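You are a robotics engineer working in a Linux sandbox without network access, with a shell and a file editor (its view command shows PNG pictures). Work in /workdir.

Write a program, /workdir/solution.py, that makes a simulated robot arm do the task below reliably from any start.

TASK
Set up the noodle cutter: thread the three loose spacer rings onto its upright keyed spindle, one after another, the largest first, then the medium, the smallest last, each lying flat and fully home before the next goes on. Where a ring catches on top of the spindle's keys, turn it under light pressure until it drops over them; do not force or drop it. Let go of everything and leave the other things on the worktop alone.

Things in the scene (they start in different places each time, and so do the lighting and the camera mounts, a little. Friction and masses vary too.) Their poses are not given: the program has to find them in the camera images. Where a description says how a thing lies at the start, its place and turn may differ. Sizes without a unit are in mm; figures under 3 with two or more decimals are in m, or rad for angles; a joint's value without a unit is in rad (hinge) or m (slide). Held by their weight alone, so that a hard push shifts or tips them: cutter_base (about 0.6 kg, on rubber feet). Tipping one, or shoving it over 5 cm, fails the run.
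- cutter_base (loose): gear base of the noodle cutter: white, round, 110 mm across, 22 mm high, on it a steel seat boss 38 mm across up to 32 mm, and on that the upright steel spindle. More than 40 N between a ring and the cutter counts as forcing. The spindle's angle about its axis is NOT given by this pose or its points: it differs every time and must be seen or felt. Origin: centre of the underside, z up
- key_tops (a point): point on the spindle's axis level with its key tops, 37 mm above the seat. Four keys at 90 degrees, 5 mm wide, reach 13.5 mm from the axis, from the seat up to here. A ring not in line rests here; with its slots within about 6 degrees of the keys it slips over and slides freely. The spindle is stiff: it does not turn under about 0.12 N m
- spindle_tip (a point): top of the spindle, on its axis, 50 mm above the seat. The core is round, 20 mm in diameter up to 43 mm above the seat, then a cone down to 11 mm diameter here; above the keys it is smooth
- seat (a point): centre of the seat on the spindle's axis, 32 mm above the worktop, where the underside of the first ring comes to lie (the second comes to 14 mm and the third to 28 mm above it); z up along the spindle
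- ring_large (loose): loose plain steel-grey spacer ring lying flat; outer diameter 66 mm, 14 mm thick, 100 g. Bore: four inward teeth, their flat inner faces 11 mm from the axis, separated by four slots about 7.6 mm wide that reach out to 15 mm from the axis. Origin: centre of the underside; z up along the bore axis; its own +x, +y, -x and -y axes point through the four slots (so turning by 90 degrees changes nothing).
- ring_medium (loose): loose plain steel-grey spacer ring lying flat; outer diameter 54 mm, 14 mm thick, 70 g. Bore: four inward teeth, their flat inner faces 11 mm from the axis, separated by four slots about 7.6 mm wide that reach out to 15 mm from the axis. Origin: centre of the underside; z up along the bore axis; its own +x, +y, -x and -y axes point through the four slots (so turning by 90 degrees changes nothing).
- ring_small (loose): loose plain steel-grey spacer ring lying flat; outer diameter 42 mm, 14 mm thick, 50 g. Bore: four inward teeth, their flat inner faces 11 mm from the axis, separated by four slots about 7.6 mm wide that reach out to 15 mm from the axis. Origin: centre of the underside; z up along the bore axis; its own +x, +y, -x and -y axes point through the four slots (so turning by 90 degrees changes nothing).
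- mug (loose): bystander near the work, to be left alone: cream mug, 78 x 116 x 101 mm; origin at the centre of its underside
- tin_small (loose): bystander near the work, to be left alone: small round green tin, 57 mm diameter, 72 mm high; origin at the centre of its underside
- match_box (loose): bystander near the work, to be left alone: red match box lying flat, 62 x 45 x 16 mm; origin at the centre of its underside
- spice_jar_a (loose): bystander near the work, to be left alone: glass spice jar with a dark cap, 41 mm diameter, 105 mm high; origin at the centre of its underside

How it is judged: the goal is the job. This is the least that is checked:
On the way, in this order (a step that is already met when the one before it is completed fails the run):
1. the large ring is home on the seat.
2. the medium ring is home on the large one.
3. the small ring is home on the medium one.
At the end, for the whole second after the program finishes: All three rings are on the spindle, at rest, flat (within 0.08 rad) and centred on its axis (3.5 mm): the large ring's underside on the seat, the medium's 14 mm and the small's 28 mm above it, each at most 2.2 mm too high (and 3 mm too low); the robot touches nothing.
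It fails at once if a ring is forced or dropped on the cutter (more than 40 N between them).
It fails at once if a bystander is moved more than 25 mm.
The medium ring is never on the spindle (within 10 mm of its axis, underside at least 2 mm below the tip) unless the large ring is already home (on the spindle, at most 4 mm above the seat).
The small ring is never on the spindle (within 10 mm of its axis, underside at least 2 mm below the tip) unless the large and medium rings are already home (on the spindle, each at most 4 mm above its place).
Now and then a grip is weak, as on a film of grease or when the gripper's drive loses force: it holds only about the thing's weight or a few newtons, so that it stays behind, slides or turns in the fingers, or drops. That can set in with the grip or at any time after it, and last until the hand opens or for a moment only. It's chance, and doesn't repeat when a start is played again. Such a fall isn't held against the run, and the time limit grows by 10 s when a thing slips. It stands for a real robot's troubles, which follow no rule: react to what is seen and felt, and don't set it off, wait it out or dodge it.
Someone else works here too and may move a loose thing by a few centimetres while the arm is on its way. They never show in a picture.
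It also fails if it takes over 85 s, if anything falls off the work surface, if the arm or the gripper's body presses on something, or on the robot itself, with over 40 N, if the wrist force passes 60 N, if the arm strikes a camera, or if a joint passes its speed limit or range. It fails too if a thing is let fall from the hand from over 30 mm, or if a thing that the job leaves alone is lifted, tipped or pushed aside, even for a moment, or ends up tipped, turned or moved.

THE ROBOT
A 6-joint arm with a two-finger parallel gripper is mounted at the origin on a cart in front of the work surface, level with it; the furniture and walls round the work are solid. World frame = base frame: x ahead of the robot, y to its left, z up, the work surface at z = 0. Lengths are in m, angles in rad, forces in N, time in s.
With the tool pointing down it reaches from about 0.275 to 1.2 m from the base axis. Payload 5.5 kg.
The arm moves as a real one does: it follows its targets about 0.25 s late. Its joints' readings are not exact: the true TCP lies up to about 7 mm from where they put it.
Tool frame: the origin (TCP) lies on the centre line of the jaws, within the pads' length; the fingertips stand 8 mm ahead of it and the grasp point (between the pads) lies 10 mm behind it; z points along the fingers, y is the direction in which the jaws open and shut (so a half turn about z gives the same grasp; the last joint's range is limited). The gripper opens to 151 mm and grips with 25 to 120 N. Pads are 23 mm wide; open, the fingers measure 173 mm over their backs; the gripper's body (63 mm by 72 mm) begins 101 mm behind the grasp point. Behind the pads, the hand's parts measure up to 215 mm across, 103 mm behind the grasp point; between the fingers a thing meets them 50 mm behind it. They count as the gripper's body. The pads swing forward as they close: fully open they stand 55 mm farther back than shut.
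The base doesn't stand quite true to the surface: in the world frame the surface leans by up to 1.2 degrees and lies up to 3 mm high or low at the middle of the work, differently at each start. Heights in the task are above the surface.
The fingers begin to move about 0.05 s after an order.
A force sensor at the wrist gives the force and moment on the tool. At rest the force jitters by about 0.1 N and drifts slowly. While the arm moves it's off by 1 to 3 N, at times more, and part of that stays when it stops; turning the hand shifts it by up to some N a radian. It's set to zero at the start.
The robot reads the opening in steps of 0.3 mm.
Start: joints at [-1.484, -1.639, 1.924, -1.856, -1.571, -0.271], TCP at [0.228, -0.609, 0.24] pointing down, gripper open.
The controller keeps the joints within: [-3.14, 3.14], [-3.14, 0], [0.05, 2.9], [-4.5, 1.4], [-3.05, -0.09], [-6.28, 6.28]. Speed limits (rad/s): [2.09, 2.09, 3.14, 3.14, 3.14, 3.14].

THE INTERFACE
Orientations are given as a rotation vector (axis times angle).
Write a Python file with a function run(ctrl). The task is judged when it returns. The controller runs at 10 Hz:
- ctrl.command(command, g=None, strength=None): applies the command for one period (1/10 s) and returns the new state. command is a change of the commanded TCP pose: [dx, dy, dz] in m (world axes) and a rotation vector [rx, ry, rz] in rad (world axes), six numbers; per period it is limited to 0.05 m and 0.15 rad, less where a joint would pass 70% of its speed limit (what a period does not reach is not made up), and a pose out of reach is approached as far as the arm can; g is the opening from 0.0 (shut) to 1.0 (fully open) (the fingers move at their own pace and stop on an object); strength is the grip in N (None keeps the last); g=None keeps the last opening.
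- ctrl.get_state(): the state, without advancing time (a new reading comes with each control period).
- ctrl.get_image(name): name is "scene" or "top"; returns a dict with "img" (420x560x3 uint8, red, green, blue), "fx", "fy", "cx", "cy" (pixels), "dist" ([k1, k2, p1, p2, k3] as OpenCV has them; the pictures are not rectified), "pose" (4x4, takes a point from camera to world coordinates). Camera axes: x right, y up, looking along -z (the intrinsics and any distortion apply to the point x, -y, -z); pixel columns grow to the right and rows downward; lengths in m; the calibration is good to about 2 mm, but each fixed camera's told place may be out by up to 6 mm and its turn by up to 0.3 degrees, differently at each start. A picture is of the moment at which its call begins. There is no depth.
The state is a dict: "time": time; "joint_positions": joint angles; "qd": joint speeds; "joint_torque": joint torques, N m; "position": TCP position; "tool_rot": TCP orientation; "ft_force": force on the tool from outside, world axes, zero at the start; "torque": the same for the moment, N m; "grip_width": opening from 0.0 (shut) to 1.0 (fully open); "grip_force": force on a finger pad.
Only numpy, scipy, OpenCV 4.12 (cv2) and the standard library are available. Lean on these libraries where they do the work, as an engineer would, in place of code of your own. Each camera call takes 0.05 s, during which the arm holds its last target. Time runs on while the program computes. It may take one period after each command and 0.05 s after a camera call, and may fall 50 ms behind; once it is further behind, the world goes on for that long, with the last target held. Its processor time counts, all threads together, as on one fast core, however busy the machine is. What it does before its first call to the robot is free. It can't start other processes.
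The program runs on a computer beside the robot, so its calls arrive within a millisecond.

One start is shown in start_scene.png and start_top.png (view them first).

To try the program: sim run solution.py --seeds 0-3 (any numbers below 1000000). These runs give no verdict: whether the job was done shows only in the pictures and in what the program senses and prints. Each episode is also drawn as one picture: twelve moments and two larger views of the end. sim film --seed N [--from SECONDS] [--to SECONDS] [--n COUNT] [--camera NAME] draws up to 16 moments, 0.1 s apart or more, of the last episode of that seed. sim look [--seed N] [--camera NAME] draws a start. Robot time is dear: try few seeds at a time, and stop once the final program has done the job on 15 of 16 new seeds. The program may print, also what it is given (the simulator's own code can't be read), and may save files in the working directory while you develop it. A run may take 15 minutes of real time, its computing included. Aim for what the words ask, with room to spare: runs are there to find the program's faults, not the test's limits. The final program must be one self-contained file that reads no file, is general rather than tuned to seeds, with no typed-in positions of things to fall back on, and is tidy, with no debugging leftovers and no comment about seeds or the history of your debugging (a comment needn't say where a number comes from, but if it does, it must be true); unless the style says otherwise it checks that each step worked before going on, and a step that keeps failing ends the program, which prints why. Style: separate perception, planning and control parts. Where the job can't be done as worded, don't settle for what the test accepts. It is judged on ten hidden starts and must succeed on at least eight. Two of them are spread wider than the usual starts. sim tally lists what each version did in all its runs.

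View /workdir/start_scene.png

View /workdir/start_top.png

```bash
cd /workdir; ls -la; sim --help; sim run --help; sim look --help; sim film --help; nproc; python3 -c "import cv2,scipy,numpy;print(cv2.__version__,scipy.__version__,numpy.__version__)"
```

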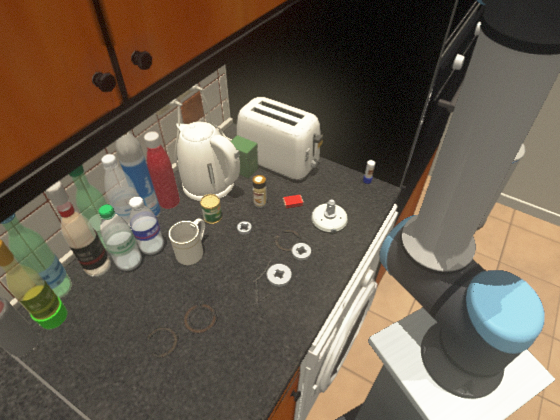

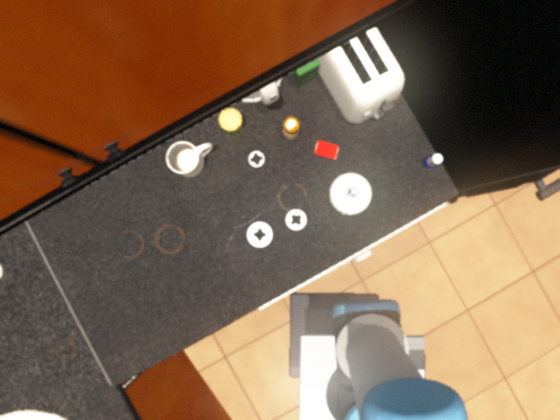

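```text
total 780
drwxr-xr-x  3 agent agent   4096 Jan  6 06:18 .
drwxr-xr-x 23 root  root    4096 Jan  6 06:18 ..
drwxr-xr-x  2 agent agent   4096 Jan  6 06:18 pics
-rw-r--r--  1 agent agent 419910 Jan  1  1970 start_scene.png
-rw-r--r--  1 agent agent 362523 Jan  1  1970 start_top.png
usage: sim [-h] {run,look,film,tally} ...

positional arguments:
  {run,look,film,tally}

options:
  -h, --help            show this help message and exit
usage: sim run [-h] [--seeds SEEDS] [--film] program

positional arguments:
  program

options:
  -h, --help     show this help message and exit
  --seeds SEEDS
  --film
usage: sim look [-h] [--seed SEED] [--camera CAMERA]

options:
  -h, --help       show this help message and exit
  --seed SEED
  --camera CAMERA
usage: sim film [-h] [--seed SEED] [--from START] [--to STOP] [--n N]
                [--camera CAMERA]

options:
  -h, --help       show this help message and exit
  --seed SEED
  --from START
  --to STOP
  --n N
  --camera CAMERA
4
4.12.0 1.16.1 2.3.5
```

```bash
cd /workdir; mkdir -p data; cat > probe.py <<'E'
import numpy as np, pickle, time, os
def run(ctrl):
    s=ctrl.get_state(); print(s)
    out={'s':s,'top':[],'scene':[]}
    for i in range(4):
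        for n in ('top','scene'):
            out[n].append(ctrl.get_image(n))
    for n in ('top','scene'):
        print({k:v for k,v in out[n][0].items() if k!='img'})
    k=len(os.listdir('/workdir/data'))
    pickle.dump(out,open('/workdir/data/p%d.pkl'%k,'wb'))
E
sim run probe.py --seeds 0-1; ls data pics; sim tally; sim look --seed 2
```

```text
seed 0: ran (1.7 s)
  peaks (forces smoothed over 0.04 s; joint_speed as a share of its limit): {'wrist_N': 0.03, 'joint_speed': 0.0}
  printed:
    {'time': 0.0, 'joint_positions': array([-1.48401352, -1.63870736,  1.92422597, -1.85629508, -1.57079986,
           -0.27103527]), 'qd': array([ 6.26019545e-04, -2.78782602e-04, -1.72670611e-03, -1.97778347e-04,
           -1.54852792e-03, -5.96599569e-05]), 'joint_torque': array([-3.68500863e-01, -3.97361111e+01, -4.72342418e+01, -4.56634159e+00,
           -6.36365536e-03,  9.83039815e-03]), 'position': array([ 0.2276258 , -0.60884023,  0.23999755]), 'tool_rot': array([-2.58129219e+00,  1.79065721e+00,  2.42023266e-05]), 'ft_force': array([0., 0., 0.]), 'torque': array([-3.72108151e-05, -5.23568056e-04,  3.16711762e-04]), 'grip_force': 0.0, 'grip_width': 0.9990716180371354}
    {'fx': 543.6222379958929, 'fy': 543.6222379958929, 'cx': 274.3754971873126, 'cy': 196.40864753466758, 'dist': array([-0.09401565,  0.        ,  0.        ,  0.        ,  0.        ]), 'pose': array([[ 0.00268171,  0.99780065, -0.06623202,  0.42441486],
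           [-0.99995105,  0.00204488, -0.00968097,  0.21614129],
           [-0.00952425,  0.06625474,  0.99775728,  1.39246129],
           [ 0.        ,  0.        ,  0.        ,  1.        ]])}
    {'fx': 405.4759759150039, 'fy': 405.4759759150039, 'cx': 279.19904045609553, 'cy': 215.5004023500407, 'dist': array([-0.05158542,  0.        ,  0.        ,  0.        ,  0.        ]), 'pose': array([[-0.52027331,  0.64899322, -0.55508872, -0.1151516 ],
           [-0.85352867, -0.41674886,  0.31274462,  0.53226981],
           [-0.02836345,  0.63649681,  0.77075763,  0.90218479],
           [ 0.        ,  0.        ,  0.        ,  1.        ]])}
seed 1: ran (1.7 s)
  peaks (forces smoothed over 0.04 s; joint_speed as a share of its limit): {'wrist_N': 0.03, 'joint_speed': 0.0}
  printed:
    {'time': 0.0, 'joint_positions': array([-1.48399702, -1.63869229,  1.92420294, -1.85631127, -1.57079532,
           -0.2709918 ]), 'qd': array([-1.33534615e-04,  2.67825567e-04, -7.45493489e-04, -9.22028125e-05,
            1.34014072e-03,  8.16675836e-04]), 'joint_torque': array([ 7.06874594e-01, -4.06561351e+01, -4.70447450e+01, -4.52811904e+00,
            7.48088198e-02,  2.29761178e-02]), 'position': array([ 0.22763935, -0.6088562 ,  0.24000543]), 'tool_rot': array([ 2.58127655e+00, -1.79069792e+00,  5.52230301e-06]), 'ft_force': array([0., 0., 0.]), 'torque': array([0.00606845, 0.0040454 , 0.00228666]), 'grip_force': 0.0, 'grip_width': 0.9990716180371354}
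    {'fx': 543.6222379958929, 'fy': 543.6222379958929, 'cx': 274.3754971873126, 'cy': 196.40864753466758, 'dist': array([-0.09401565,  0.        ,  0.        ,  0.        ,  0.        ]), 'pose': array([[-0.01919493,  0.99949172, -0.02545321,  0.44665562],
           [-0.99978983, -0.01900485,  0.0076888 ,  0.22246853],
           [ 0.00720116,  0.02559545,  0.99964645,  1.38611269],
           [ 0.        ,  0.        ,  0.        ,  1.        ]])}
    {'fx': 405.4759759150039, 'fy': 405.4759759150039, 'cx': 279.19904045609553, 'cy': 215.5004023500407, 'dist': array([-0.05158542,  0.        ,  0.        ,  0.        ,  0.        ]), 'pose': array([[-0.47542644,  0.67921066, -0.55914452, -0.08433721],
           [-0.87974551, -0.36402024,  0.30583837,  0.56166471],
           [ 0.00418876,  0.63730852,  0.77059737,  0.90766191],
           [ 0.        ,  0.        ,  0.        ,  1.        ]])}
2 run
data:
p0.pkl
p1.pkl

pics:
version 1, probe.py: 2 runs, on seeds 0-1; peak wrist force 0 N, highest fall 0 mm, largest shift of a thing to be left alone 0 mm
The program as it stands hasn't run.
picture: /workdir/pics/look_1.png
```

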